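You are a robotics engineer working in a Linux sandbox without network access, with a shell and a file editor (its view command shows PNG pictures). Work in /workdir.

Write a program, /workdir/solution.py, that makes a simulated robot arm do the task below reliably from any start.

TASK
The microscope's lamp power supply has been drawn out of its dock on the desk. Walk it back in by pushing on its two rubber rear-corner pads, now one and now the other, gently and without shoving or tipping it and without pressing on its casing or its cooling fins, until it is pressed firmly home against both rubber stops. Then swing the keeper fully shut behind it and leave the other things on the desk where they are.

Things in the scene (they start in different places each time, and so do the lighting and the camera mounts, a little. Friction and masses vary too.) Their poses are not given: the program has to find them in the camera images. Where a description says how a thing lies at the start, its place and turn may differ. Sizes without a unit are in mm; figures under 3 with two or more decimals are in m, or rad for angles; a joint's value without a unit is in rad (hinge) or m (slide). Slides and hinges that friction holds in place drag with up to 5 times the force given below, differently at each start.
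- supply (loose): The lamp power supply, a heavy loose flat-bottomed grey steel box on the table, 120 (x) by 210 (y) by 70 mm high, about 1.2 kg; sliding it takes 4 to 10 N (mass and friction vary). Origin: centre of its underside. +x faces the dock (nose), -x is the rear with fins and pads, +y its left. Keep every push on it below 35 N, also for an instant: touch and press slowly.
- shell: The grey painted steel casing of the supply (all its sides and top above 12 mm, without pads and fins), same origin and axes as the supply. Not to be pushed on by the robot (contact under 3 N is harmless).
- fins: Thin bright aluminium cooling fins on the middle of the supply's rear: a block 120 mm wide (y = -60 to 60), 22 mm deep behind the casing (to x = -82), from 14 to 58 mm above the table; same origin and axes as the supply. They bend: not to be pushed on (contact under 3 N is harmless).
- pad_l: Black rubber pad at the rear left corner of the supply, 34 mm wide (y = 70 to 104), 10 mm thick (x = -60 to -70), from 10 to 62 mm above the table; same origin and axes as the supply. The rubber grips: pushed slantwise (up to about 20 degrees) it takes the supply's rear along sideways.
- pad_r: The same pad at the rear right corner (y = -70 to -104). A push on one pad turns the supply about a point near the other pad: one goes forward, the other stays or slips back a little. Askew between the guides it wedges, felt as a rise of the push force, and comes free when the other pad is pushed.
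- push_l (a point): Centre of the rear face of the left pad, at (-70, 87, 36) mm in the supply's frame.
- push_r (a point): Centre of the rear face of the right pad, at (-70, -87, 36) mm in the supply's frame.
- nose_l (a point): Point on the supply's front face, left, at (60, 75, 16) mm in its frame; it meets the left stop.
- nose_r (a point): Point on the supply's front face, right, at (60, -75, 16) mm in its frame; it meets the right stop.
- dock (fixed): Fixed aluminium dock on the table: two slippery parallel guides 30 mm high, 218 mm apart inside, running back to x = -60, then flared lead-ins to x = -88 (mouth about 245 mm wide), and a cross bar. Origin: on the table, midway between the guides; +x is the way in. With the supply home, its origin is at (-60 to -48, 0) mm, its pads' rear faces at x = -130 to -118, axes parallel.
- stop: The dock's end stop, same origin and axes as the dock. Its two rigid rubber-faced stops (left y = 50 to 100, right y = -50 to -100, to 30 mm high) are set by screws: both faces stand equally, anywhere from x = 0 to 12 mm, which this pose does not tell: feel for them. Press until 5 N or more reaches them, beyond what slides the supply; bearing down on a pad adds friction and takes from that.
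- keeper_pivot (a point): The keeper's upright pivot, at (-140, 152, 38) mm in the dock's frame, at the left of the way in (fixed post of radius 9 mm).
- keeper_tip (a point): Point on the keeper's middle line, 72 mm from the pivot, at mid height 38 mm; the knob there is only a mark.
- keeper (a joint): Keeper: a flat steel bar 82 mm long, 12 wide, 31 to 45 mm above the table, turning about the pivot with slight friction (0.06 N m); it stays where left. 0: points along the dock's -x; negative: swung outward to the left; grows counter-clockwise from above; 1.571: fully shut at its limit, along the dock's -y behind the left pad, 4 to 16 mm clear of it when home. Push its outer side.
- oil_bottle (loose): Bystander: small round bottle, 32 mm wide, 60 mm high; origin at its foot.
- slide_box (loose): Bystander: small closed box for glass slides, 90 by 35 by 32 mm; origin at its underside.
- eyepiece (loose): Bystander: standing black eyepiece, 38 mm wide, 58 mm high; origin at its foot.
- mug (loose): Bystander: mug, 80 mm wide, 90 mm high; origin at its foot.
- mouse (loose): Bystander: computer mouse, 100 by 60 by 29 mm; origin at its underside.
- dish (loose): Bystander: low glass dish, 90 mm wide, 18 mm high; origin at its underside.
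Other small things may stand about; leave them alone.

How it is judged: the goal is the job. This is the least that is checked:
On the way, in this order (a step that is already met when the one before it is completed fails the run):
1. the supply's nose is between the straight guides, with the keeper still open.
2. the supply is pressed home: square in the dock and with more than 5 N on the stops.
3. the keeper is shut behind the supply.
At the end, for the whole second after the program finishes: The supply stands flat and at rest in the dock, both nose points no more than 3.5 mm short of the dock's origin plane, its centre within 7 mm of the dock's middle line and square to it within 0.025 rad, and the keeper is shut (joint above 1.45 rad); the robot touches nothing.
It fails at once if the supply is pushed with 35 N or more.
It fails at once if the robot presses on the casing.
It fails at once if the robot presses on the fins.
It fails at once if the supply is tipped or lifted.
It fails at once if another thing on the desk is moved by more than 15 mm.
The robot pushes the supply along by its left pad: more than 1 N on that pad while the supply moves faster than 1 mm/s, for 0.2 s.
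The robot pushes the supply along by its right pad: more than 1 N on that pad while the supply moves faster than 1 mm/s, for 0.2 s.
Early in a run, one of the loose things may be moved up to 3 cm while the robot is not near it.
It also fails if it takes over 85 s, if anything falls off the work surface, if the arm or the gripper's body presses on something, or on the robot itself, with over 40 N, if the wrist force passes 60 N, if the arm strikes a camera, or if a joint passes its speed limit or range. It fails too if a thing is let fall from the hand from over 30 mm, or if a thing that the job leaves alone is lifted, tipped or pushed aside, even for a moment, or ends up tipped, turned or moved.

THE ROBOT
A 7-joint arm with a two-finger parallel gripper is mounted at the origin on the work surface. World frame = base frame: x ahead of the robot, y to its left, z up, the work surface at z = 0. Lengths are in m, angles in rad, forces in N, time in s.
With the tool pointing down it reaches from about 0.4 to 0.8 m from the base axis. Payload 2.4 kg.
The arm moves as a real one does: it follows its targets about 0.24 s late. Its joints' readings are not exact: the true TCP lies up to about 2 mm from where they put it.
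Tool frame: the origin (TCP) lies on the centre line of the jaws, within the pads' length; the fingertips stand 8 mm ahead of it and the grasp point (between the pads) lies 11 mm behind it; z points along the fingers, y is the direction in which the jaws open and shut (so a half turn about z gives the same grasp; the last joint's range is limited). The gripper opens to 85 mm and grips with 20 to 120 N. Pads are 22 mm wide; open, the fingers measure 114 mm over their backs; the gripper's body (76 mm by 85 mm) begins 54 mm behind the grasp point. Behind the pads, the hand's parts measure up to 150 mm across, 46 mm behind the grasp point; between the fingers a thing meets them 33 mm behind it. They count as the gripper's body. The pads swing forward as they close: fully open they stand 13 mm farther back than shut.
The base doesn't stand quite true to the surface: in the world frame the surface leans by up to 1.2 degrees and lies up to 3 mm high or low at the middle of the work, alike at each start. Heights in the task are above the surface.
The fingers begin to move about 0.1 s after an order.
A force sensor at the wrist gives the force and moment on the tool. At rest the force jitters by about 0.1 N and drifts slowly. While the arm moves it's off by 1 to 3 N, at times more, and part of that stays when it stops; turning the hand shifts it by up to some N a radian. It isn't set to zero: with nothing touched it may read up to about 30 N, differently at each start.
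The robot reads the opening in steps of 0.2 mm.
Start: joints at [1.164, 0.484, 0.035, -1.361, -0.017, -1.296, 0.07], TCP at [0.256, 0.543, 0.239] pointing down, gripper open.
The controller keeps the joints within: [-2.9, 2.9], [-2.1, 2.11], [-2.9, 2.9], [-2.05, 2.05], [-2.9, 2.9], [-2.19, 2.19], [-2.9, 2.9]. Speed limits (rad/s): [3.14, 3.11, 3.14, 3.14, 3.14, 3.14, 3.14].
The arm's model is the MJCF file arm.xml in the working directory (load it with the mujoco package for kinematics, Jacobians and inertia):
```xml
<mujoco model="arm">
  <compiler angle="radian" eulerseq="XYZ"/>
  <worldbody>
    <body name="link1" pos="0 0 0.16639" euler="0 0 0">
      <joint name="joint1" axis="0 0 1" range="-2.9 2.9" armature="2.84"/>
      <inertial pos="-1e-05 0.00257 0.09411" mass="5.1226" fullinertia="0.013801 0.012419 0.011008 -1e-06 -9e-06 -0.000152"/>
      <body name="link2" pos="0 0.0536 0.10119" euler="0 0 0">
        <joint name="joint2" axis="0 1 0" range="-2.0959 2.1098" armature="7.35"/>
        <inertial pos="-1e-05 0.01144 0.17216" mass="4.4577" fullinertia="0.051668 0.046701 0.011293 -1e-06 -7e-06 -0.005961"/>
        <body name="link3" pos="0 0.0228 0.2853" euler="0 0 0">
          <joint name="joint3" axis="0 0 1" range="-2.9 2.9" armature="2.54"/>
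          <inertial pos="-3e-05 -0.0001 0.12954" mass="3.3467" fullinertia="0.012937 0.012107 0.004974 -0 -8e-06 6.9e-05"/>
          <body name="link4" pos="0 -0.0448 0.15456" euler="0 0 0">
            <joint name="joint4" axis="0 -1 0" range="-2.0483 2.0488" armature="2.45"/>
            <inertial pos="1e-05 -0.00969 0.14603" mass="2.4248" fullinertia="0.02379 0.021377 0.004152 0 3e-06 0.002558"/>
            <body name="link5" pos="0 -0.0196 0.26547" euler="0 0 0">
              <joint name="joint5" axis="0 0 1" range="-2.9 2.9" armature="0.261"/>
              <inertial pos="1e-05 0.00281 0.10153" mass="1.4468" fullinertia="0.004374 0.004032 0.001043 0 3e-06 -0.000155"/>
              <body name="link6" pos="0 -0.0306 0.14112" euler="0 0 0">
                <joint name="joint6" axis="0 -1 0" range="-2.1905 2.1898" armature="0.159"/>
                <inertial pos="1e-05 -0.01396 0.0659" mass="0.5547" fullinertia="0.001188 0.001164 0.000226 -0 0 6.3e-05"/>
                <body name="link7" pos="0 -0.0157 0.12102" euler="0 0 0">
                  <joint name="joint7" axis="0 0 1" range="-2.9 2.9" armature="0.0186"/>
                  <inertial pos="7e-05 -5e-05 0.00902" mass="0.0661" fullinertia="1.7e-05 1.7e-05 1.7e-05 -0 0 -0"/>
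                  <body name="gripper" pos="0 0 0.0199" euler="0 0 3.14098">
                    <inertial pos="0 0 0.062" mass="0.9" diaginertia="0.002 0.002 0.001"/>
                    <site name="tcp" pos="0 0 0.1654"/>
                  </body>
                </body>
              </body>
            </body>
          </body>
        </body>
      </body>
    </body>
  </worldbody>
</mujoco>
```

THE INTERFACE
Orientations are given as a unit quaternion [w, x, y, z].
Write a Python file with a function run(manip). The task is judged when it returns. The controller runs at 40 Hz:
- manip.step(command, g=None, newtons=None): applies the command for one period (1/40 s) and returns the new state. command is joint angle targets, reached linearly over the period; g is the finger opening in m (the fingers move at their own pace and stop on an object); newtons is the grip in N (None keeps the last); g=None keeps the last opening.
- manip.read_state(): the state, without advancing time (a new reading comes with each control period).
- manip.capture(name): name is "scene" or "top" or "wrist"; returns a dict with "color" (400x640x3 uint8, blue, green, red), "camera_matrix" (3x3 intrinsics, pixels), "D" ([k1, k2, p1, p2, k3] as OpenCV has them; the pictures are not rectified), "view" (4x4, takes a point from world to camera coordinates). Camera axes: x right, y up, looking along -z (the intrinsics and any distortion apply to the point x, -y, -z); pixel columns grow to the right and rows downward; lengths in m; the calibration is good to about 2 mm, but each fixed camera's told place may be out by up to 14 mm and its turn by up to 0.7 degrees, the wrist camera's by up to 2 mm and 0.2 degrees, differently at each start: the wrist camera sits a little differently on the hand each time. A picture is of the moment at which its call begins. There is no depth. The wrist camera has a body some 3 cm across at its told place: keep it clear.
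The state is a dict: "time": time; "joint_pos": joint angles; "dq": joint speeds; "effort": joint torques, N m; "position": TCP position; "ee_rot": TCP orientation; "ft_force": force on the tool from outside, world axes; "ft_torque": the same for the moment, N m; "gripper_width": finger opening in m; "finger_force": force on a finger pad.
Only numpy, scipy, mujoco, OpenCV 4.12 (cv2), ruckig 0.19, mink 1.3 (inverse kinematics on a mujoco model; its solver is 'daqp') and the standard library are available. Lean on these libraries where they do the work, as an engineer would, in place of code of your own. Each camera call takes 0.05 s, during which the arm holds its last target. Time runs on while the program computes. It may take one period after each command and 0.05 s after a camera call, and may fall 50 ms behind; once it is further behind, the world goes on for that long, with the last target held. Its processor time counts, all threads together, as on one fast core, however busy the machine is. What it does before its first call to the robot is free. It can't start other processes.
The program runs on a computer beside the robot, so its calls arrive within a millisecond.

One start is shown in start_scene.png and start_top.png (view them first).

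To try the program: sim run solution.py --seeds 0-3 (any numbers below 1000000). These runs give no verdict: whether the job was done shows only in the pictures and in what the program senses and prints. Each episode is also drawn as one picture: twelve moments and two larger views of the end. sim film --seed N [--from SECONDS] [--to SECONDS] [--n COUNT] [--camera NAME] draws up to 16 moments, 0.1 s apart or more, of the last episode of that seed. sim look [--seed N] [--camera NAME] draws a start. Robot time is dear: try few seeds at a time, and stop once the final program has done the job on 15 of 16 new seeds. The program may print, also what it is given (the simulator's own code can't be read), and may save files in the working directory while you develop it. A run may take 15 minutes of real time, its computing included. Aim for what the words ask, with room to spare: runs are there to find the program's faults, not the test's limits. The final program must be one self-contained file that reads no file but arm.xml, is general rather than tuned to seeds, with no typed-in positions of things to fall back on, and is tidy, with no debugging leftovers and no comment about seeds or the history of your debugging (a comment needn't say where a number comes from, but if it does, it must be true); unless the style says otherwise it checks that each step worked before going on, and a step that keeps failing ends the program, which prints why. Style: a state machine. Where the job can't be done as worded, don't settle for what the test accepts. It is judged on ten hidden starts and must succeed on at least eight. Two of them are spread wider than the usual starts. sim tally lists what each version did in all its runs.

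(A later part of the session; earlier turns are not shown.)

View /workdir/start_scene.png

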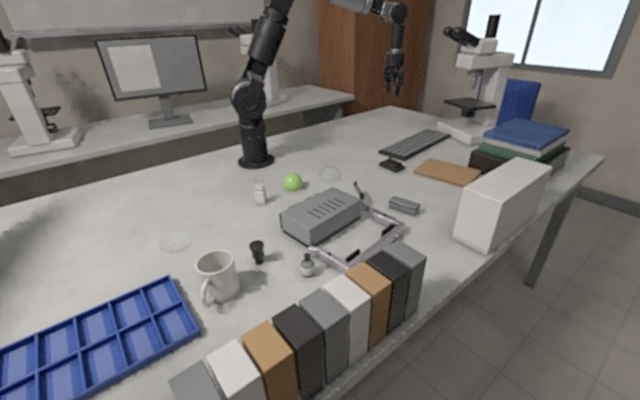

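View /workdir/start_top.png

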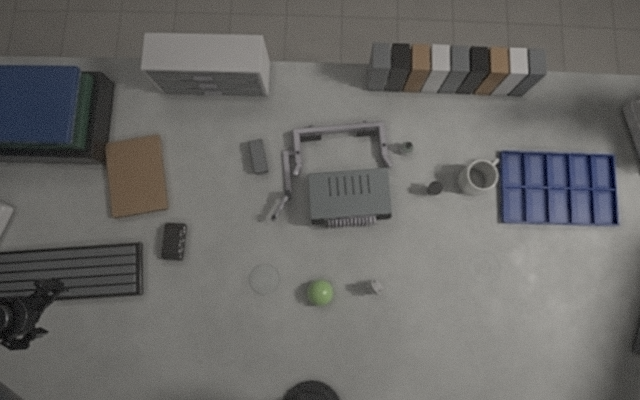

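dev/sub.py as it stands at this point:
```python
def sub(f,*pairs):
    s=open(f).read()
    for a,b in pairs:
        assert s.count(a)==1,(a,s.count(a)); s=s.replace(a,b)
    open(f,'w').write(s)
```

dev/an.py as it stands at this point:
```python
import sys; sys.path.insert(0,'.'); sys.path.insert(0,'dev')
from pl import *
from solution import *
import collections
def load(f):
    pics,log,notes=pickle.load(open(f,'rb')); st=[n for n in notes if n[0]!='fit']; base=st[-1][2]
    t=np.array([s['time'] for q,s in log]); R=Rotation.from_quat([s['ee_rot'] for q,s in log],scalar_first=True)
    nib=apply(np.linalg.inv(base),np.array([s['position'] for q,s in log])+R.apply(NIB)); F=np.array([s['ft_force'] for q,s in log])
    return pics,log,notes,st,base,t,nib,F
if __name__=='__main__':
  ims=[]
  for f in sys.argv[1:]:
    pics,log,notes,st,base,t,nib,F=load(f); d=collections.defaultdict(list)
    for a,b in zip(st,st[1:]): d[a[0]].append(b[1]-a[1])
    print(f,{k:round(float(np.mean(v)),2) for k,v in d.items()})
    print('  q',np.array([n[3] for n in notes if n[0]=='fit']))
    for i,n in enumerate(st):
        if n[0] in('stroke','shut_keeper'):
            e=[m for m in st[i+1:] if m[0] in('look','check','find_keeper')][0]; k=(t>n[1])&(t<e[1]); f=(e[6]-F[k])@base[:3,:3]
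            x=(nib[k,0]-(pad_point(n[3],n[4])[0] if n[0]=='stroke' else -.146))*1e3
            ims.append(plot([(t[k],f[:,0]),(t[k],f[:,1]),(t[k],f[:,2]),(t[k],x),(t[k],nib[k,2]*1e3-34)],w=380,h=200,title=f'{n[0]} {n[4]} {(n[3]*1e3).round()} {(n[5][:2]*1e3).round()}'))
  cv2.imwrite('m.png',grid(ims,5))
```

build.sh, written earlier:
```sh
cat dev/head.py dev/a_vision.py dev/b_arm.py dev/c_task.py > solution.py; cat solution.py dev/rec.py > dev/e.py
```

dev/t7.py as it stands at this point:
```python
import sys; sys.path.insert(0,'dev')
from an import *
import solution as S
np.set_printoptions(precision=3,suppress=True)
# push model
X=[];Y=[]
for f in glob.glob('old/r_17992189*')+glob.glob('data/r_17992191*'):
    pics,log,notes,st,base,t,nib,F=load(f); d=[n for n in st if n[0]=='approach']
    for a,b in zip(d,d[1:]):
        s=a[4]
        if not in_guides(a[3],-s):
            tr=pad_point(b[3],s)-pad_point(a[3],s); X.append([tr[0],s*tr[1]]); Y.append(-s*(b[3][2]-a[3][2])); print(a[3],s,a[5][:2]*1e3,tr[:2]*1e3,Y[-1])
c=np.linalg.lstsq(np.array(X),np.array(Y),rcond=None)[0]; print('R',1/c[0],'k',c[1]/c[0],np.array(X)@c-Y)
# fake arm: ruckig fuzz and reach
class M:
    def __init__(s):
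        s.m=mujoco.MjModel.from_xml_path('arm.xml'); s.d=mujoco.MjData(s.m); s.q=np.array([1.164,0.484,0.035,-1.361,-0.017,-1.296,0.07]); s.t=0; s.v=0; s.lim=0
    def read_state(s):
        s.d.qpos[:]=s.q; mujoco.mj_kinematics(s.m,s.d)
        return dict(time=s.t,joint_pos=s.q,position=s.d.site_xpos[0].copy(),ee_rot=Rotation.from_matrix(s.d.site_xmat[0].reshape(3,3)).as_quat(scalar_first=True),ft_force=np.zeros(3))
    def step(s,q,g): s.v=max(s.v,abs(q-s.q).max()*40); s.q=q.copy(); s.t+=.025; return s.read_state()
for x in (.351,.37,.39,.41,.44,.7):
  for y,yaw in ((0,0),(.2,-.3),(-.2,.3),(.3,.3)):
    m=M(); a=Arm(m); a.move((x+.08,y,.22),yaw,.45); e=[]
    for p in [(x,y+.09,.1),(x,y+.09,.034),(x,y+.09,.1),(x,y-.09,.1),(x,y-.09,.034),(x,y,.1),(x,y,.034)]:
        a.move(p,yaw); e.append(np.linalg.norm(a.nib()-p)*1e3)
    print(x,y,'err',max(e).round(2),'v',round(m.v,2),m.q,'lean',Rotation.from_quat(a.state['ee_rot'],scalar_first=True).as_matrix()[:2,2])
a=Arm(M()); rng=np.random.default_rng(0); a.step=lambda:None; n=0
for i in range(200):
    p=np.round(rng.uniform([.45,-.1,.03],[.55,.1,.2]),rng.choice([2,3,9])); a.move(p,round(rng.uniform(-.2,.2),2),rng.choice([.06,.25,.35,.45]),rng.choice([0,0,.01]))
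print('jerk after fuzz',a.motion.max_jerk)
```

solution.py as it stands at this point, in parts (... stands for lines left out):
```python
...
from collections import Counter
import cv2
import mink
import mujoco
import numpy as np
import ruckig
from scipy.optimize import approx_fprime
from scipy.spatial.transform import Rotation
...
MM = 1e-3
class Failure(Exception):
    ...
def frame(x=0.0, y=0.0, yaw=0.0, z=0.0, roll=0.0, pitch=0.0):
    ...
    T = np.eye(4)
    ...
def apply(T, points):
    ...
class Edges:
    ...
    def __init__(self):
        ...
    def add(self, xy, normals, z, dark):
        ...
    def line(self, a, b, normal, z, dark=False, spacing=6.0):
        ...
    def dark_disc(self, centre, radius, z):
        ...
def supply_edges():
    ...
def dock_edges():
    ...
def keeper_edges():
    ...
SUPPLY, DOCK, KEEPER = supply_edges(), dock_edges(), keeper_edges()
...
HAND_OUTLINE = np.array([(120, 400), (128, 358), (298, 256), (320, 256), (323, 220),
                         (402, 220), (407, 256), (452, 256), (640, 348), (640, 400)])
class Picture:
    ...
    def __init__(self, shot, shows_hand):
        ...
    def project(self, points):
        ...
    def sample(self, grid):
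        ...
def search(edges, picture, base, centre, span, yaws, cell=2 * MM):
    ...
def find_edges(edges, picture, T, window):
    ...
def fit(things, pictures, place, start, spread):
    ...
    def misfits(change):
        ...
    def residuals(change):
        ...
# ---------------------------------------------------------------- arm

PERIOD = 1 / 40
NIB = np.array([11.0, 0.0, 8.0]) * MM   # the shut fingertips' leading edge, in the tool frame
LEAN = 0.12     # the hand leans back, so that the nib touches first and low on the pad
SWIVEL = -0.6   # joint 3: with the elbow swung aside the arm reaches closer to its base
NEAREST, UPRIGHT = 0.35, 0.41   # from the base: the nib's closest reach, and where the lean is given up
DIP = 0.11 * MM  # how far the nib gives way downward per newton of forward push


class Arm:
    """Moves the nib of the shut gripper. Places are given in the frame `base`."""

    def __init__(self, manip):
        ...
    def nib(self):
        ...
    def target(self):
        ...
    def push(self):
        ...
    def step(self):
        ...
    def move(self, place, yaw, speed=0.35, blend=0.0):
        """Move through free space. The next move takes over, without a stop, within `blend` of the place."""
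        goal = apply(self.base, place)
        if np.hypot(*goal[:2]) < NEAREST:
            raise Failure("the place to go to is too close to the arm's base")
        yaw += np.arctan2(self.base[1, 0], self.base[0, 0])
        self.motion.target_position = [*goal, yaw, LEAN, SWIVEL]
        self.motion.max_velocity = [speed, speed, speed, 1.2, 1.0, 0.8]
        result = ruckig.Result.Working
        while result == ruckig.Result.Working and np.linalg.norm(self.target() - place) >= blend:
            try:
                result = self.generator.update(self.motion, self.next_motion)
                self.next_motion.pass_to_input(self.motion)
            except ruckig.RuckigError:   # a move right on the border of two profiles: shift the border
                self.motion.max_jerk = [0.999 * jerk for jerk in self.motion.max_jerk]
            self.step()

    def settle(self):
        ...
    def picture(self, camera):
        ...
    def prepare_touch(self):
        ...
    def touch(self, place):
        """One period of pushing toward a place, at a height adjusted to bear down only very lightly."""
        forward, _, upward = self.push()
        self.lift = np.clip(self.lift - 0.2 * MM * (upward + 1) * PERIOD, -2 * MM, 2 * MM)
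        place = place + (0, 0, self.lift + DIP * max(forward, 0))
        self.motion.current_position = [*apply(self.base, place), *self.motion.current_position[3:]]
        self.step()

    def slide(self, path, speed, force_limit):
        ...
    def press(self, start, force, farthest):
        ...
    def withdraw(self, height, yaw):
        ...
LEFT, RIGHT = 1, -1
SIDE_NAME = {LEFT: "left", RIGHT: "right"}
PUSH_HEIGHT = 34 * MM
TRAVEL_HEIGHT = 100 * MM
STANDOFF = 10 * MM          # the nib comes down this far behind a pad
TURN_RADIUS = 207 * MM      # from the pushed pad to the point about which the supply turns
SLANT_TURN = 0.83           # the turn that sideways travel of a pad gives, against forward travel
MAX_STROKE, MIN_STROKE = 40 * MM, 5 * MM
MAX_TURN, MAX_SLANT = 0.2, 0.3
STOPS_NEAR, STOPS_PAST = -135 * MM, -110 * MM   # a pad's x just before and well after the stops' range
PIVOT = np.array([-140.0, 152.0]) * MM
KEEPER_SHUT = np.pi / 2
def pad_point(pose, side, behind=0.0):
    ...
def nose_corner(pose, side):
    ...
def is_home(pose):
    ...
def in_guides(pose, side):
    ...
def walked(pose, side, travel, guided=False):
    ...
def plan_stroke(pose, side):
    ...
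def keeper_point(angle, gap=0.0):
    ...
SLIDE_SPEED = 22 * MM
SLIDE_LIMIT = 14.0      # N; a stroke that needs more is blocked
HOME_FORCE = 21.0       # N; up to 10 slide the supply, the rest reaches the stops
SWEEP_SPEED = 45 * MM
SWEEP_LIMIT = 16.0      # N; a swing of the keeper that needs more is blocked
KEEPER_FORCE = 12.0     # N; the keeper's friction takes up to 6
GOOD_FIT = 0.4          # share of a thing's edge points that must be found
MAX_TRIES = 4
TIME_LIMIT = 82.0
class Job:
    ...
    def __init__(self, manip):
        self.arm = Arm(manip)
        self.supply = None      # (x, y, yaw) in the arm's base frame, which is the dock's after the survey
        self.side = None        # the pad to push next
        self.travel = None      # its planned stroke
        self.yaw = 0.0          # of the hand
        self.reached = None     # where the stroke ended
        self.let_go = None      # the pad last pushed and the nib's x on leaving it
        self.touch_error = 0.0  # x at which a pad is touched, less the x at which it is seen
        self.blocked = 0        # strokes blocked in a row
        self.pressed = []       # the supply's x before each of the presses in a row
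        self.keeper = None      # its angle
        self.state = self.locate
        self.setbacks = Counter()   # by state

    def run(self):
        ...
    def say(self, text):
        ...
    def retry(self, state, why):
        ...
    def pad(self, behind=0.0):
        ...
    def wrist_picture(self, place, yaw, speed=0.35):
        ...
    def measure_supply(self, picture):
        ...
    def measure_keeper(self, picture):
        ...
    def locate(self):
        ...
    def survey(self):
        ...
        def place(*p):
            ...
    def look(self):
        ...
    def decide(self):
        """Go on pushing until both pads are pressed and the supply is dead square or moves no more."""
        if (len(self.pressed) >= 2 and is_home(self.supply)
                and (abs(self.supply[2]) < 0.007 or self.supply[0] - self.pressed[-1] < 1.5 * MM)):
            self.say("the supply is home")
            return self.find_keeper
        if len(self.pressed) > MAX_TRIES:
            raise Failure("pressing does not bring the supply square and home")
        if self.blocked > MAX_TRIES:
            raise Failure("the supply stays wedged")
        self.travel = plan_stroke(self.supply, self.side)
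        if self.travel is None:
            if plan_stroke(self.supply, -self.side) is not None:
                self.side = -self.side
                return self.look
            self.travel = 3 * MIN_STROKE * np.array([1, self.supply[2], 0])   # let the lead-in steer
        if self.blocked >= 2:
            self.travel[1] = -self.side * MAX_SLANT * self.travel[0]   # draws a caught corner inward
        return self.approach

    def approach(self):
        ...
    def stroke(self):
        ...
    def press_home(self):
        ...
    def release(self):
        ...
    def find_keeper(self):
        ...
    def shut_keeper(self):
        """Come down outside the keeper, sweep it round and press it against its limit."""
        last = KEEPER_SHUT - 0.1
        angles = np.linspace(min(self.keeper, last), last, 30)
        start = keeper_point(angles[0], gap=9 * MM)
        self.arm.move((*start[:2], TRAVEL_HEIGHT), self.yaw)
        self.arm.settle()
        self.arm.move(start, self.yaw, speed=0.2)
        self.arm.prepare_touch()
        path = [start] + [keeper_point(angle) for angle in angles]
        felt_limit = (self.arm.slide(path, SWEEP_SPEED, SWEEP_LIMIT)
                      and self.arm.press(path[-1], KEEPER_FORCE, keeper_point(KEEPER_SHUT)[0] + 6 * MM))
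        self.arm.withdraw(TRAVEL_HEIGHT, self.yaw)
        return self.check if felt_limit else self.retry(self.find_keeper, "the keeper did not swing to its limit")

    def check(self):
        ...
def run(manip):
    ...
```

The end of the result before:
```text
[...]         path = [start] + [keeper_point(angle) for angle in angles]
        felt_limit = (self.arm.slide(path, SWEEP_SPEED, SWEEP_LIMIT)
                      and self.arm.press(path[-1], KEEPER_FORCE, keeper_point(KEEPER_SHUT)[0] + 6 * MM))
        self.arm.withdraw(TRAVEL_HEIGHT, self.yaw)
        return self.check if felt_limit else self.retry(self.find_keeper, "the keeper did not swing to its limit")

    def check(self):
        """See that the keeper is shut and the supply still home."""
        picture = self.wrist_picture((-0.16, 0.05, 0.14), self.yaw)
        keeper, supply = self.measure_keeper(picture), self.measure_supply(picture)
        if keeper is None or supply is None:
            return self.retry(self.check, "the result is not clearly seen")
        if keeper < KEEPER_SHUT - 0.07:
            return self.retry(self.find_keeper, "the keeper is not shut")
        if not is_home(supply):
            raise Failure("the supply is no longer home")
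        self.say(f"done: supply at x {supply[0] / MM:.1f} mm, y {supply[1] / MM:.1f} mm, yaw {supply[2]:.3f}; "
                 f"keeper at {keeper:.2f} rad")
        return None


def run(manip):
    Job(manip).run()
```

```bash
cd /workdir; python - <<'E'
import sys; sys.path.insert(0,'dev')
from sub import sub
sub('dev/b_arm.py',
('''        result = ruckig.Result.Working
        while result == ruckig.Result.Working and np.linalg.norm(self.target() - place) >= blend:
            try:
                result = self.generator.update(self.motion, self.next_motion)
                self.next_motion.pass_to_input(self.motion)
            except ruckig.RuckigError:   # a move right on the border of two profiles: shift the border
                self.motion.max_jerk = [0.999 * jerk for jerk in self.motion.max_jerk]
            self.step()
''','''        for _ in range(round(10 / PERIOD)):
            try:
                result = self.generator.update(self.motion, self.next_motion)
            except ruckig.RuckigError:   # a move right on the border of two profiles: shift the border
                self.motion.max_jerk = [0.999 * jerk for jerk in self.motion.max_jerk]
                continue
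            self.next_motion.pass_to_input(self.motion)
            self.step()
            if result == ruckig.Result.Finished or np.linalg.norm(self.target() - place) < blend:
                return
        raise Failure("the move cannot be planned")
'''),
("DIP * max(forward, 0))","DIP * max(forward - 2, 0))"),
("DIP = 0.11 * MM  # how far the nib gives way downward per newton of forward push","WRIST_LENGTH = 0.314            # from the wrist to the nib\nDIP = 0.11 * MM  # the nib gives way downward as it pushes: it is raised by this much per newton"),
("/ 0.314,","/ WRIST_LENGTH,"))
sub('dev/c_task.py',
('''            if plan_stroke(self.supply, -self.side) is not None:
                self.side = -self.side
                return self.look
            self.travel = 3 * MIN_STROKE * np.array([1, self.supply[2], 0])   # let the lead-in steer
''','''            if not self.skipped and plan_stroke(self.supply, -self.side) is not None:
                self.side, self.skipped = -self.side, True
                return self.look
            self.travel = 2 * MIN_STROKE * np.array([1, self.supply[2], 0])   # let the lead-in steer
        self.skipped = False
'''),
("        self.yaw = 0.0          # of the hand\n","        self.skipped = False    # the other pad has just been passed over\n        self.yaw = 0.0          # of the hand\n"),
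("keeper_point(KEEPER_SHUT)[0] + 6 * MM","keeper_point(KEEPER_SHUT)[0] + 8 * MM"))
E
sh dev/build.sh; cat > dev/t13.py <<'E'
import sys; sys.path.insert(0,'dev')
from an import *
up=[];lat=[]
for f in glob.glob('data/r_*')+glob.glob('old/r_17992202*'):
    pics,log,notes,st,base,t,nib,F=load(f)
    for i,n in enumerate(st):
        if n[0]=='stroke':
            e=[m for m in st[i+1:] if m[0]=='release'][0]; k=(t>n[1])&(t<e[1]+.4); g=(n[6]-F[k])@base[:3,:3]; up.append(np.convolve(g[:,2],np.ones(4)/4).max())
        if n[0]=='release':
            k=np.where(t>n[1])[0]; j=k[np.argmax(nib[k,2]>.066)]; lat.append(abs(nib[j,1]-nib[k[0],1])*1e3)
print('max upward N',max(up),'max sideways mm before clearing fins',max(lat))
# blind camera: must give up cleanly
c=dict(pics[1]); top=pics[0]
exec(open('dev/t7.py').read().split('# fake arm: ruckig fuzz and reach\n')[1].split('for x in')[0])
m=M(); m.capture=lambda n:top if n=='top' else {**c,'color':np.full((400,640,3),120,np.uint8)}
run(m)
E
python dev/t13.py; mv data/r_* old/; sim run solution.py --seeds 1000-1003
```

```text
max upward N 2.210857043301011 max sideways mm before clearing fins 1.0970301053679354
  2.2 s  the dock and the supply are not clearly seen
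  3.8 s  the dock and the supply are not clearly seen
  5.4 s  the dock and the supply are not clearly seen
  6.9 s  the dock and the supply are not clearly seen
  6.9 s  stopped in the step 'survey': the dock and the supply are not clearly seen, 4 times
seed 1000: ran (49.53 s, 0.53 s of it while the program computed)
  peaks (forces smoothed over 0.04 s; joint_speed as a share of its limit): {'wrist_N': 20.77, 'joint_speed': 0.28}
  printed:
      3.7 s  dock at [ 0.669 -0.015 -0.097], fit 0.70
      5.0 s  supply at x -161.5 mm, y -6.5 mm, yaw 0.073
     10.2 s  supply at x -146.9 mm, y -10.1 mm, yaw -0.119
     15.6 s  supply at x -125.2 mm, y 3.1 mm, yaw 0.046
     19.9 s  supply at x -118.0 mm, y -0.7 mm, yaw -0.015
     25.6 s  supply at x -83.7 mm, y 1.6 mm, yaw 0.037
     30.8 s  pressed the left pad with 20.0 N
     32.8 s  supply at x -54.5 mm, y -2.3 mm, yaw -0.030
     36.7 s  pressed the right pad with 20.1 N
     38.8 s  supply at x -51.9 mm, y -1.2 mm, yaw 0.004
     38.8 s  the supply is home
     39.8 s  keeper at -0.54 rad
     48.2 s  done: supply at x -51.5 mm, y -1.1 mm, yaw -0.000; keeper at 1.57 rad
seed 1001: ran (50.75 s, 0.5 s of it while the program computed)
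  peaks (forces smoothed over 0.04 s; joint_speed as a share of its limit): {'wrist_N': 20.62, 'joint_speed': 0.28}
  printed:
      3.8 s  dock at [ 0.692 -0.027  0.111], fit 0.63
      4.9 s  supply at x -169.2 mm, y -6.4 mm, yaw -0.110
     10.5 s  supply at x -146.6 mm, y 6.5 mm, yaw 0.091
     15.8 s  supply at x -127.0 mm, y -4.4 mm, yaw -0.071
     20.4 s  supply at x -118.1 mm, y 0.5 mm, yaw 0.011
     26.0 s  supply at x -83.3 mm, y -1.8 mm, yaw -0.041
     31.6 s  pressed the right pad with 20.2 N
     33.6 s  supply at x -50.2 mm, y 2.2 mm, yaw 0.034
     37.7 s  pressed the left pad with 20.1 N
     39.7 s  supply at x -47.1 mm, y 0.6 mm, yaw 0.001
     39.7 s  the supply is home
     41.0 s  keeper at -0.42 rad
     49.4 s  done: supply at x -47.3 mm, y 0.2 mm, yaw 0.002; keeper at 1.58 rad
seed 1002: ran (49.4 s, 0.5 s of it while the program computed)
  peaks (forces smoothed over 0.04 s; joint_speed as a share of its limit): {'wrist_N': 20.88, 'joint_speed': 0.29}
  printed:
      3.8 s  dock at [ 0.682 -0.067 -0.04 ], fit 0.67
      4.9 s  supply at x -164.6 mm, y 0.2 mm, yaw -0.107
     10.7 s  supply at x -144.6 mm, y 8.2 mm, yaw 0.125
     16.1 s  supply at x -123.9 mm, y -3.1 mm, yaw -0.044
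     20.6 s  supply at x -117.9 mm, y 0.5 mm, yaw 0.014
     26.2 s  supply at x -82.3 mm, y -2.4 mm, yaw -0.040
     31.0 s  pressed the right pad with 19.9 N
     33.0 s  supply at x -60.1 mm, y 2.3 mm, yaw 0.027
     36.6 s  pressed the left pad with 20.0 N
     38.6 s  supply at x -56.8 mm, y 0.4 mm, yaw -0.001
     38.6 s  the supply is home
     40.1 s  keeper at -0.28 rad
     48.0 s  done: supply at x -57.3 mm, y 0.2 mm, yaw 0.001; keeper at 1.58 rad
seed 1003: ran (49.47 s, 0.52 s of it while the program computed)
  peaks (forces smoothed over 0.04 s; joint_speed as a share of its limit): {'wrist_N': 20.91, 'joint_speed': 0.29}
  printed:
      3.8 s  dock at [ 0.655 -0.066  0.05 ], fit 0.72
      5.2 s  supply at x -157.1 mm, y 3.6 mm, yaw 0.028
     10.5 s  supply at x -137.6 mm, y -8.8 mm, yaw -0.141
     15.5 s  supply at x -120.5 mm, y 3.4 mm, yaw -0.053
     19.6 s  supply at x -117.4 mm, y 0.6 mm, yaw -0.073
     25.3 s  supply at x -86.3 mm, y 1.9 mm, yaw 0.024
     30.2 s  pressed the left pad with 20.3 N
     32.3 s  supply at x -62.3 mm, y -2.4 mm, yaw -0.036
     36.0 s  pressed the right pad with 20.3 N
     38.0 s  supply at x -58.2 mm, y -0.2 mm, yaw 0.003
     38.0 s  the supply is home
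     38.9 s  keeper at -0.42 rad
     48.1 s  done: supply at x -58.2 mm, y -0.2 mm, yaw 0.002; keeper at 1.58 rad
seed 1000 drawn, picture: /workdir/pics/film_24_1000.png
seed 1001 drawn, picture: /workdir/pics/film_24_1001.png
seed 1002 drawn, picture: /workdir/pics/film_24_1002.png
seed 1003 drawn, picture: /workdir/pics/film_24_1003.png
4 run
```

```bash
cd /workdir; sim film --seed 1003 --from 6.8 --to 35.8 --n 9 --camera wrist; cat > dev/diff.sh <<'E'
for s in "$@"; do a=$(sim look --seed $s --camera top | awk '{print $2}'); echo "$s $a $(ls -t pics/film_*_$s.png | head -1)"; done > pairs.txt
python - <<'P'
import cv2,numpy as np
ims=[]
for l in open('pairs.txt'):
    s,a,b=l.split(); a=cv2.imread(a,0); b=cv2.imread(b,0)[675:,600:]
    k=b.shape[0]/400; a=cv2.resize(a,None,fx=k,fy=k); x=(a.shape[1]-600)//2; a=a[:b.shape[0],x:x+600]
    im=np.dstack([b,b,a])[80:360,110:560]; im=np.clip(im*1.4,0,255).astype(np.uint8).copy(); cv2.putText(im,s,(4,14),0,.5,(0,255,255)); ims.append(im)
n=min(4,len(ims)); cv2.imwrite('m.png',np.vstack([np.hstack(ims[i:i+n]) for i in range(0,len(ims),n)]))
P
E
sh dev/diff.sh 1000 1001 1002 1003
```

View /workdir/m.png

```bash
cd /workdir; cp $(ls -t pics/part_*_1003.png | head -1) m2.png
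```

View /workdir/m2.png

```text
picture: /workdir/pics/part_1_1003.png
```

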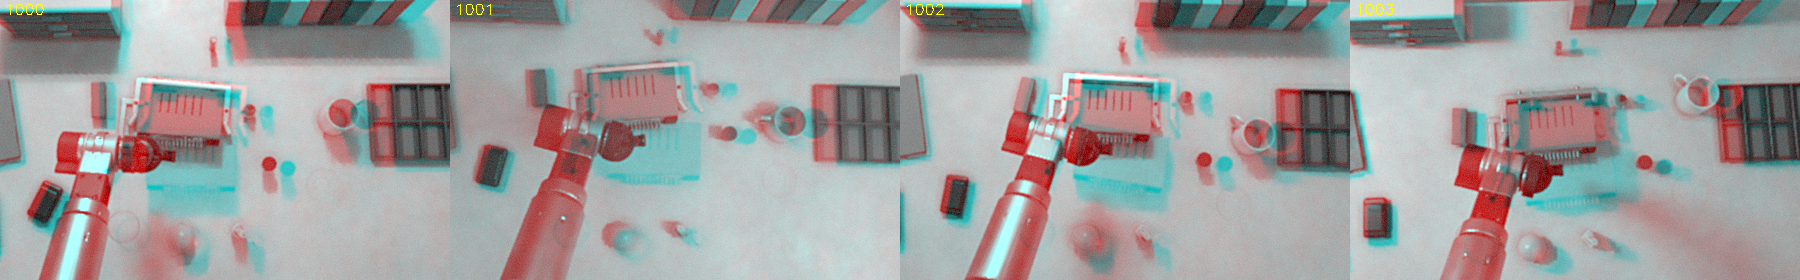

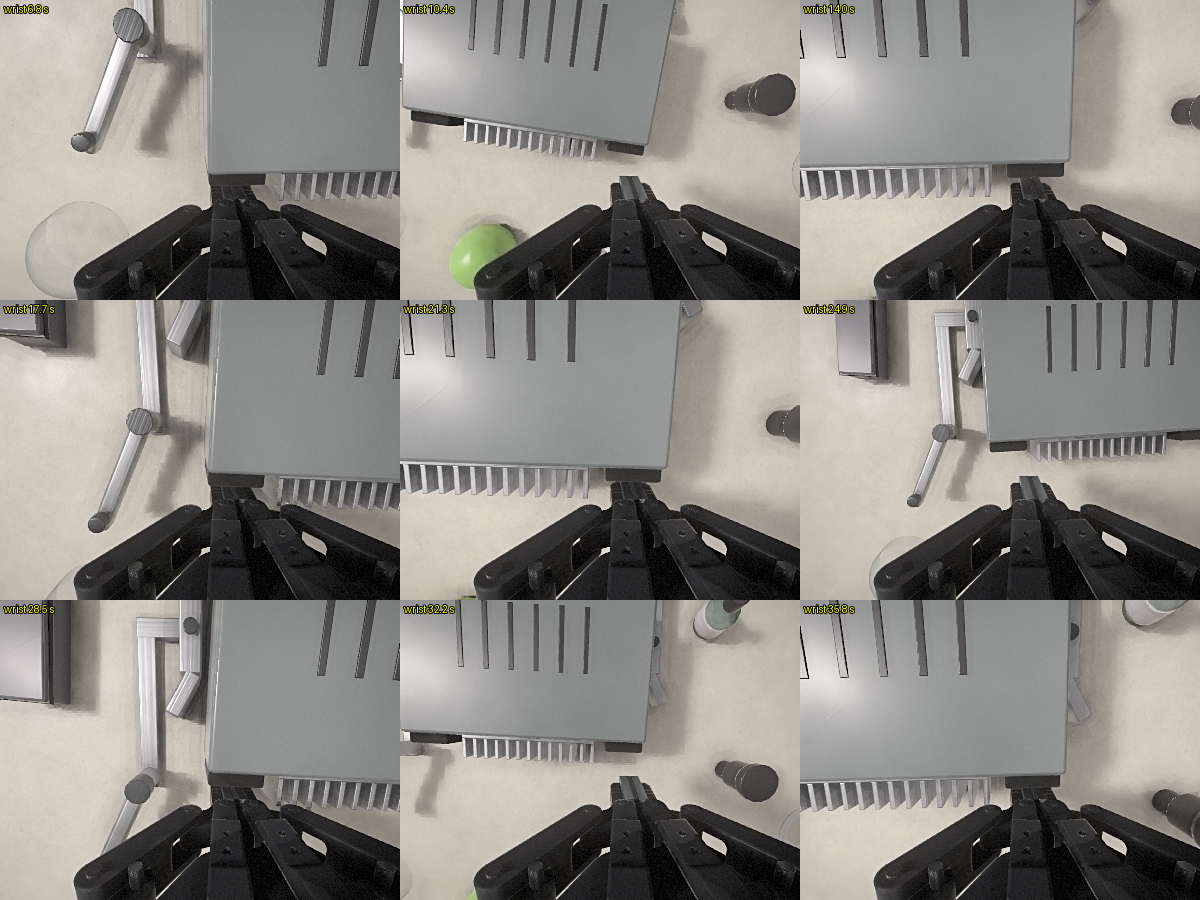

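```bash
cd /workdir; for r in 1004-1007 1008-1011 1012-1015; do sim run solution.py --seeds $r; done > final.txt; grep -vE "supply at x.*yaw [-0-9.]+$|drawn|dock at" final.txt
```

```bash
cd /workdir; for s in $(seq 1000 1015); do a=$(sim look --seed $s --camera top | awk '{print $2}'); echo "$s $a $(ls -t pics/film_*_$s.png | head -1)"; done > pairs.txt
cat > dev/diff.py <<'P'
import cv2,numpy as np
ims=[]; sift=cv2.SIFT_create(contrastThreshold=.01)
for l in open('pairs.txt'):
    s,a,b=l.split(); a=cv2.imread(a,0); b=cv2.imread(b,0)[675:,600:]
    ka,da=sift.detectAndCompute(a,None); kb,db=sift.detectAndCompute(b,None)
    m=[x for x,y in cv2.BFMatcher().knnMatch(db,da,2) if x.distance<.8*y.distance]
    H,_=cv2.findHomography(np.float32([kb[x.queryIdx].pt for x in m]),np.float32([ka[x.trainIdx].pt for x in m]),cv2.RANSAC,2)
    b=cv2.warpPerspective(b,H,(640,400))
    im=np.dstack([b,b,a])[80:340,130:520]; im=cv2.resize(np.clip(im*1.4,0,255).astype(np.uint8),None,fx=1.2,fy=1.2); cv2.putText(im,s,(4,14),0,.5,(0,255,255)); ims.append(im)
cv2.imwrite('m.png',np.vstack([np.hstack(ims[i:i+4]) for i in range(0,len(ims),4)]))
P
python dev/diff.py
```

View /workdir/m.png

```text
seed 1004: ran (57.28 s, 0.68 s of it while the program computed)
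  peaks (forces smoothed over 0.04 s; joint_speed as a share of its limit): {'wrist_N': 20.69, 'joint_speed': 0.28}
  printed:
     31.3 s  pressed the left pad with 20.0 N
     37.3 s  pressed the right pad with 20.5 N
     43.0 s  pressed the left pad with 20.2 N
     45.1 s  the supply is home
     46.5 s  keeper at -0.52 rad
     55.9 s  done: supply at x -49.0 mm, y -1.1 mm, yaw 0.012; keeper at 1.59 rad
seed 1005: ran (43.67 s, 0.34 s of it while the program computed)
  peaks (forces smoothed over 0.04 s; joint_speed as a share of its limit): {'wrist_N': 20.65, 'joint_speed': 0.29}
  printed:
     25.9 s  pressed the right pad with 20.3 N
     31.4 s  pressed the left pad with 20.3 N
     33.4 s  the supply is home
     34.7 s  keeper at -0.18 rad
     42.3 s  done: supply at x -57.5 mm, y 1.3 mm, yaw 0.001; keeper at 1.58 rad
seed 1006: ran (47.58 s, 0.66 s of it while the program computed)
  peaks (forces smoothed over 0.04 s; joint_speed as a share of its limit): {'wrist_N': 20.7, 'joint_speed': 0.27}
  printed:
     27.8 s  pressed the right pad with 20.2 N
     33.8 s  pressed the left pad with 19.9 N
     35.9 s  the supply is home
     37.3 s  keeper at -0.51 rad
     46.2 s  done: supply at x -48.2 mm, y 0.3 mm, yaw 0.001; keeper at 1.57 rad
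seed 1007: ran (49.41 s, 0.73 s of it while the program computed)
  peaks (forces smoothed over 0.04 s; joint_speed as a share of its limit): {'wrist_N': 20.21, 'joint_speed': 0.3}
  printed:
     30.7 s  pressed the right pad with 20.2 N
     36.4 s  pressed the left pad with 20.3 N
     38.4 s  the supply is home
     39.8 s  keeper at -0.50 rad
     48.1 s  done: supply at x -54.2 mm, y 0.8 mm, yaw 0.003; keeper at 1.59 rad
4 run
seed 1008: ran (43.24 s, 0.24 s of it while the program computed)
  peaks (forces smoothed over 0.04 s; joint_speed as a share of its limit): {'wrist_N': 20.21, 'joint_speed': 0.3}
  printed:
     25.4 s  pressed the left pad with 20.1 N
     31.0 s  pressed the right pad with 20.1 N
     33.1 s  the supply is home
     34.0 s  keeper at -0.18 rad
     41.9 s  done: supply at x -56.7 mm, y -1.0 mm, yaw 0.003; keeper at 1.58 rad
seed 1009: ran (48.31 s, 0.36 s of it while the program computed)
  peaks (forces smoothed over 0.04 s; joint_speed as a share of its limit): {'wrist_N': 20.02, 'joint_speed': 0.24}
  printed:
     29.4 s  pressed the left pad with 20.0 N
     35.2 s  pressed the right pad with 20.1 N
     37.3 s  the supply is home
     38.3 s  keeper at -0.27 rad
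     47.0 s  done: supply at x -57.6 mm, y -0.3 mm, yaw 0.004; keeper at 1.58 rad
seed 1010: ran (44.86 s, 0.23 s of it while the program computed)
  peaks (forces smoothed over 0.04 s; joint_speed as a share of its limit): {'wrist_N': 20.27, 'joint_speed': 0.31}
  printed:
     26.4 s  pressed the right pad with 20.2 N
     32.0 s  pressed the left pad with 20.2 N
     34.1 s  the supply is home
     35.4 s  keeper at -0.25 rad
     43.5 s  done: supply at x -53.3 mm, y 1.6 mm, yaw 0.003; keeper at 1.58 rad
seed 1011: ran (49.25 s, 0.28 s of it while the program computed)
  peaks (forces smoothed over 0.04 s; joint_speed as a share of its limit): {'wrist_N': 20.58, 'joint_speed': 0.28}
  printed:
     30.9 s  pressed the left pad with 20.4 N
     36.6 s  pressed the right pad with 20.2 N
     38.7 s  the supply is home
     39.6 s  keeper at -0.45 rad
     47.9 s  done: supply at x -58.3 mm, y -0.8 mm, yaw 0.004; keeper at 1.58 rad
4 run
seed 1012: ran (49.9 s, 0.57 s of it while the program computed)
  peaks (forces smoothed over 0.04 s; joint_speed as a share of its limit): {'wrist_N': 20.62, 'joint_speed': 0.3}
  printed:
     30.7 s  pressed the right pad with 20.4 N
     36.6 s  pressed the left pad with 20.3 N
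     38.7 s  the supply is home
     40.0 s  keeper at -0.41 rad
     48.5 s  done: supply at x -55.4 mm, y 0.3 mm, yaw 0.002; keeper at 1.58 rad
seed 1013: ran (48.81 s, 0.28 s of it while the program computed)
  peaks (forces smoothed over 0.04 s; joint_speed as a share of its limit): {'wrist_N': 20.16, 'joint_speed': 0.31}
  printed:
     29.8 s  pressed the right pad with 20.0 N
     35.6 s  pressed the left pad with 20.1 N
     37.6 s  the supply is home
     39.0 s  keeper at -0.54 rad
     47.5 s  done: supply at x -53.0 mm, y 1.5 mm, yaw 0.000; keeper at 1.57 rad
seed 1014: ran (49.32 s, 0.24 s of it while the program computed)
  peaks (forces smoothed over 0.04 s; joint_speed as a share of its limit): {'wrist_N': 20.57, 'joint_speed': 0.3}
  printed:
     30.2 s  pressed the left pad with 20.2 N
     35.7 s  pressed the right pad with 19.9 N
     37.8 s  the supply is home
     38.8 s  keeper at -0.40 rad
     48.0 s  done: supply at x -56.5 mm, y -1.1 mm, yaw 0.004; keeper at 1.58 rad
seed 1015: ran (50.08 s, 0.68 s of it while the program computed)
  peaks (forces smoothed over 0.04 s; joint_speed as a share of its limit): {'wrist_N': 20.37, 'joint_speed': 0.26}
  printed:
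     32.0 s  pressed the left pad with 20.2 N
     37.8 s  pressed the right pad with 20.1 N
     39.9 s  the supply is home
     40.8 s  keeper at -0.20 rad
     48.7 s  done: supply at x -51.6 mm, y -1.0 mm, yaw 0.002; keeper at 1.58 rad
4 run
```

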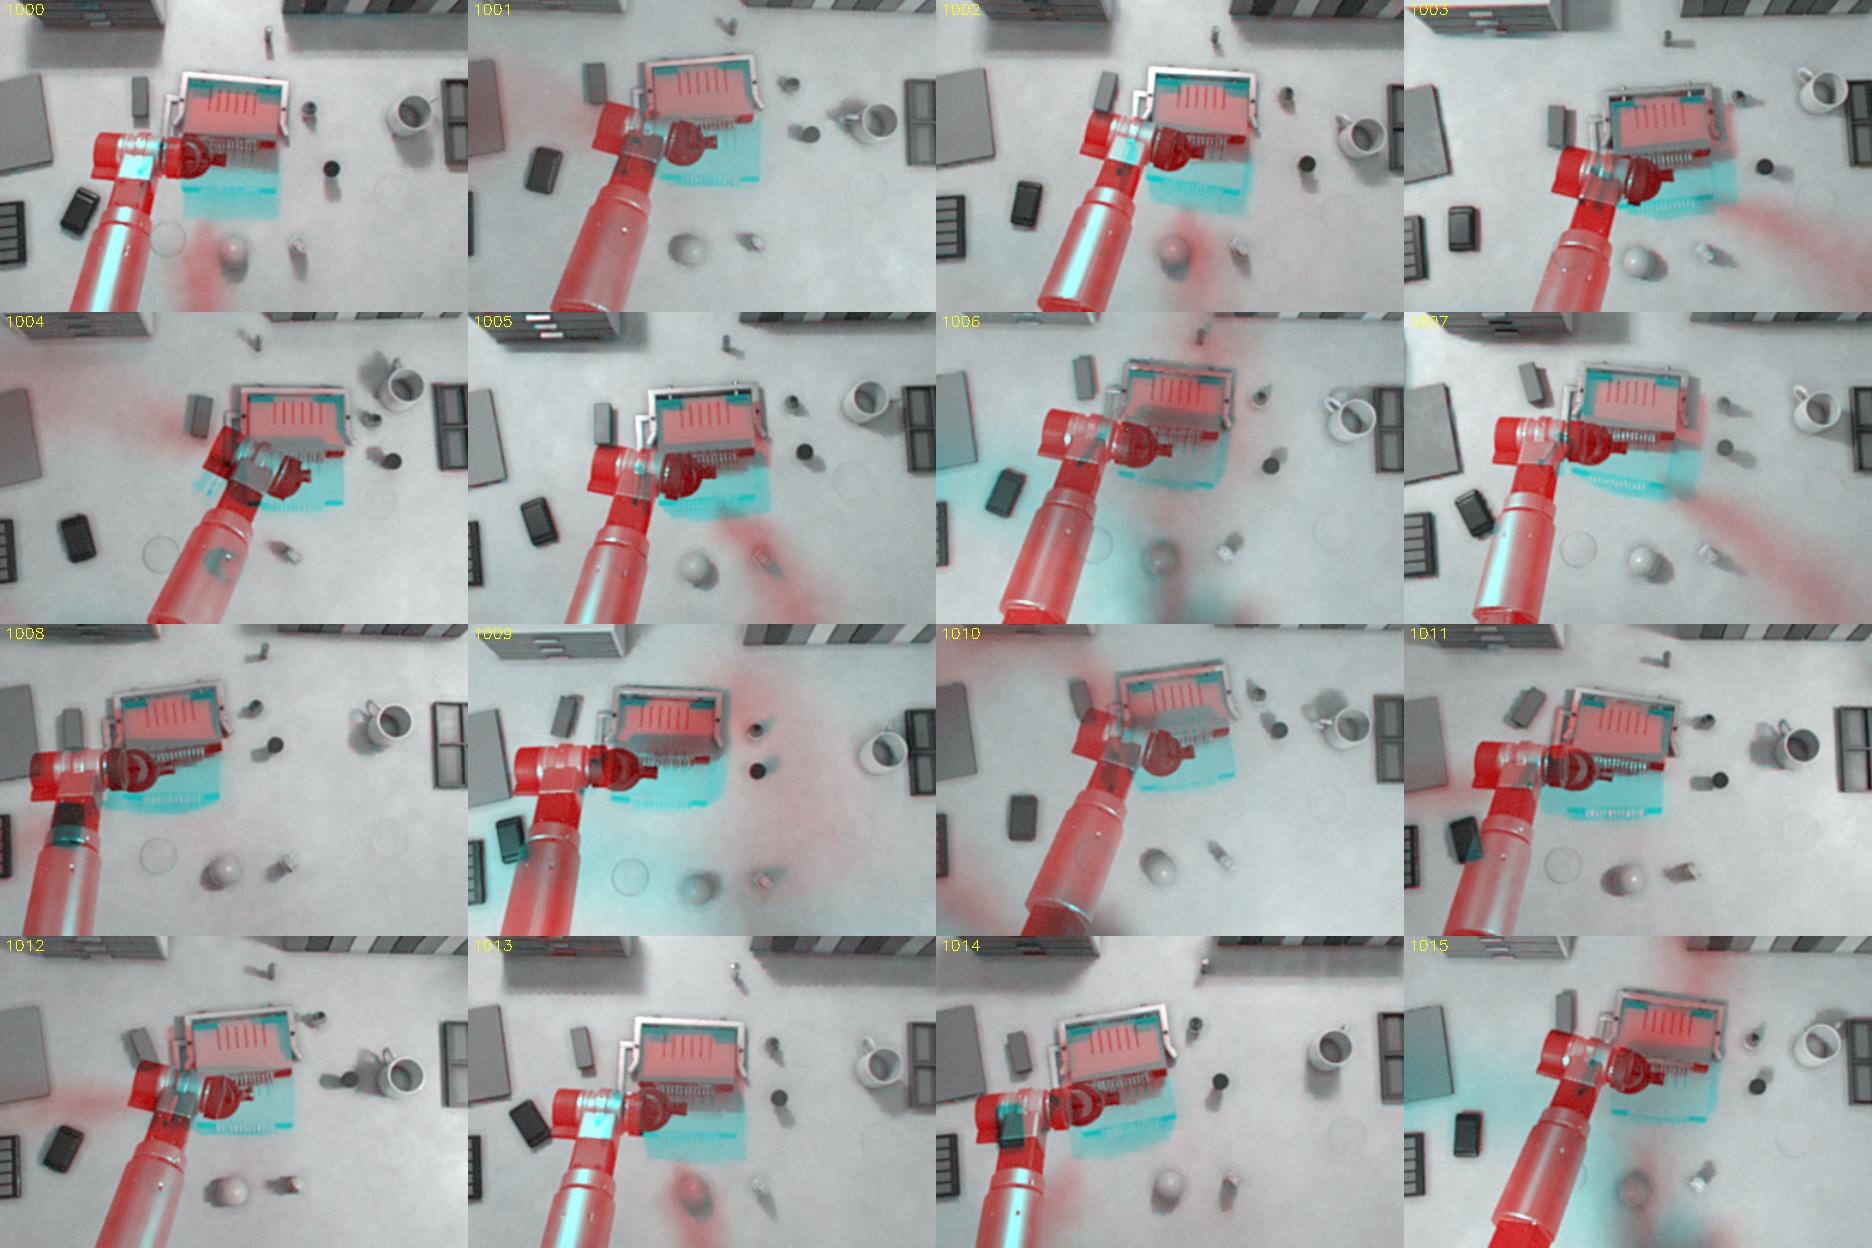

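```bash
cd /workdir; sed -n '1,22p' final.txt; python -c "
import cv2,glob
f=[l.split()[2] for l in open('pairs.txt') if l.startswith('1004')][0]
cv2.imwrite('m2.png',cv2.resize(cv2.imread(f)[675:,:600],None,fx=2,fy=2,interpolation=cv2.INTER_CUBIC))"; sim tally
```

View /workdir/m2.png

```text
seed 1004: ran (57.28 s, 0.68 s of it while the program computed)
  peaks (forces smoothed over 0.04 s; joint_speed as a share of its limit): {'wrist_N': 20.69, 'joint_speed': 0.28}
  printed:
      4.2 s  dock at [ 0.658 -0.174 -0.046], fit 0.62
      5.6 s  supply at x -158.4 mm, y 5.1 mm, yaw 0.028
     11.0 s  supply at x -138.1 mm, y -7.9 mm, yaw -0.146
     16.3 s  supply at x -120.2 mm, y 0.8 mm, yaw 0.010
     20.4 s  supply at x -117.8 mm, y -0.0 mm, yaw -0.020
     26.0 s  supply at x -83.5 mm, y 1.7 mm, yaw 0.036
     31.3 s  pressed the left pad with 20.0 N
     33.3 s  supply at x -52.5 mm, y -2.4 mm, yaw -0.029
     37.3 s  pressed the right pad with 20.5 N
     39.3 s  supply at x -49.3 mm, y -1.0 mm, yaw 0.008
     43.0 s  pressed the left pad with 20.2 N
     45.1 s  supply at x -49.3 mm, y -0.6 mm, yaw 0.004
     45.1 s  the supply is home
     46.5 s  keeper at -0.52 rad
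     55.9 s  done: supply at x -49.0 mm, y -1.1 mm, yaw 0.012; keeper at 1.59 rad
seed 1005: ran (43.67 s, 0.34 s of it while the program computed)
  peaks (forces smoothed over 0.04 s; joint_speed as a share of its limit): {'wrist_N': 20.65, 'joint_speed': 0.29}
  printed:
      3.6 s  dock at [ 0.673 -0.041  0.04 ], fit 0.70
version 1, dev/p0.py: 1 runs, on seeds 0; peak wrist force 0 N, highest fall 0 mm, largest shift of a thing to be left alone 0 mm
version 2, dev/p1.py: 3 runs, on seeds 0-2; peak wrist force 1 N, highest fall 0 mm, largest shift of a thing to be left alone 0 mm
version 3, dev/e.py: 2 runs, on seeds 1-2; peak wrist force 32 N, highest fall 0 mm, largest shift of a thing to be left alone 0 mm
version 4, dev/e.py: 3 runs, on seeds 3,24,28; peak wrist force 20 N, highest fall 0 mm, largest shift of a thing to be left alone 0 mm
version 5, dev/e.py: 4 runs, on seeds 40-43; peak wrist force 21 N, highest fall 0 mm, largest shift of a thing to be left alone 0 mm
version 6, dev/e.py: 4 runs, on seeds 103,140,164,182; peak wrist force 21 N, highest fall 0 mm, largest shift of a thing to be left alone 0 mm
version 7, dev/s1.py: 2 runs, on seeds 1-2; peak wrist force 21 N, highest fall 0 mm, largest shift of a thing to be left alone 0 mm
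version 8, dev/s2.py: 1 runs, on seeds 5; peak wrist force 28 N, highest fall 0 mm, largest shift of a thing to be left alone 0 mm
version 9, solution.py as it stands: 16 runs, on seeds 1000-1015; peak wrist force 21 N, highest fall 0 mm, largest shift of a thing to be left alone 0 mm
```

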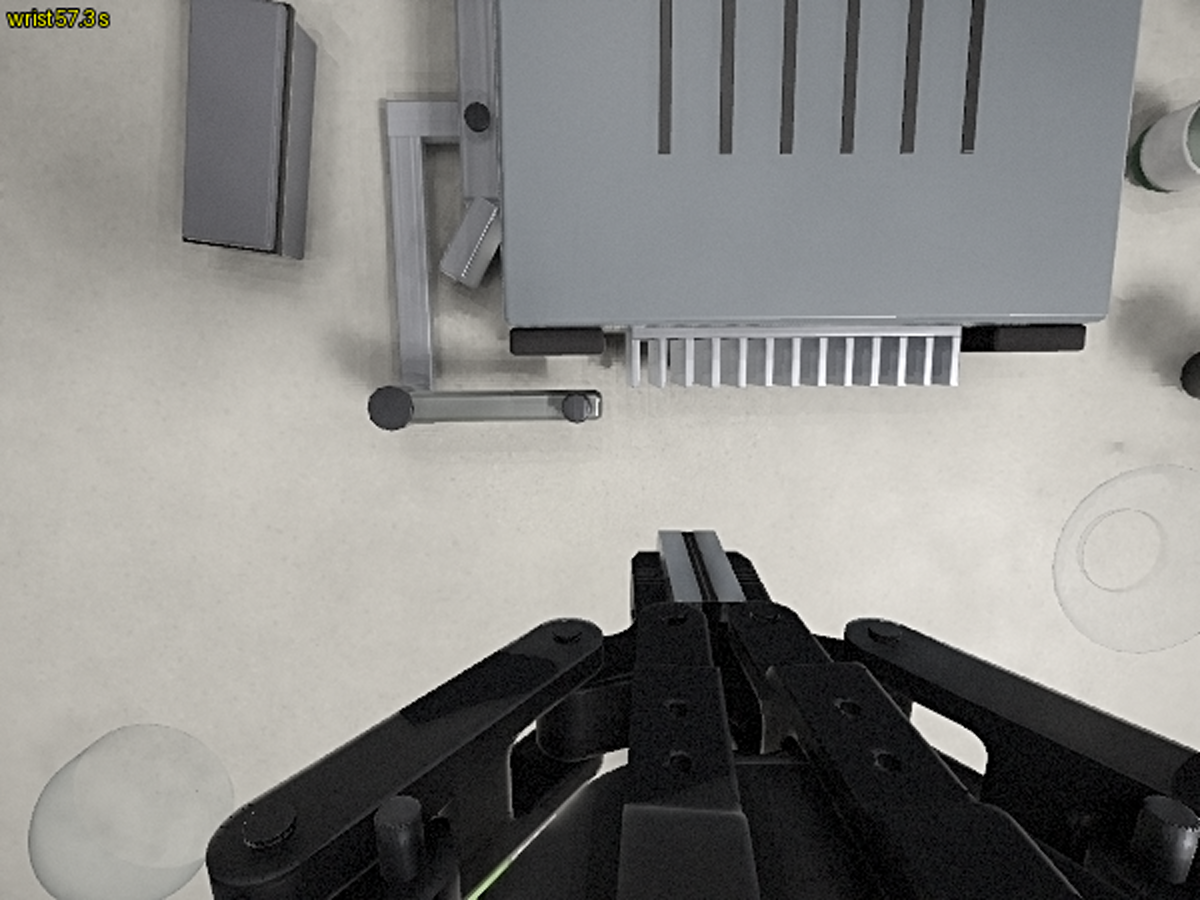

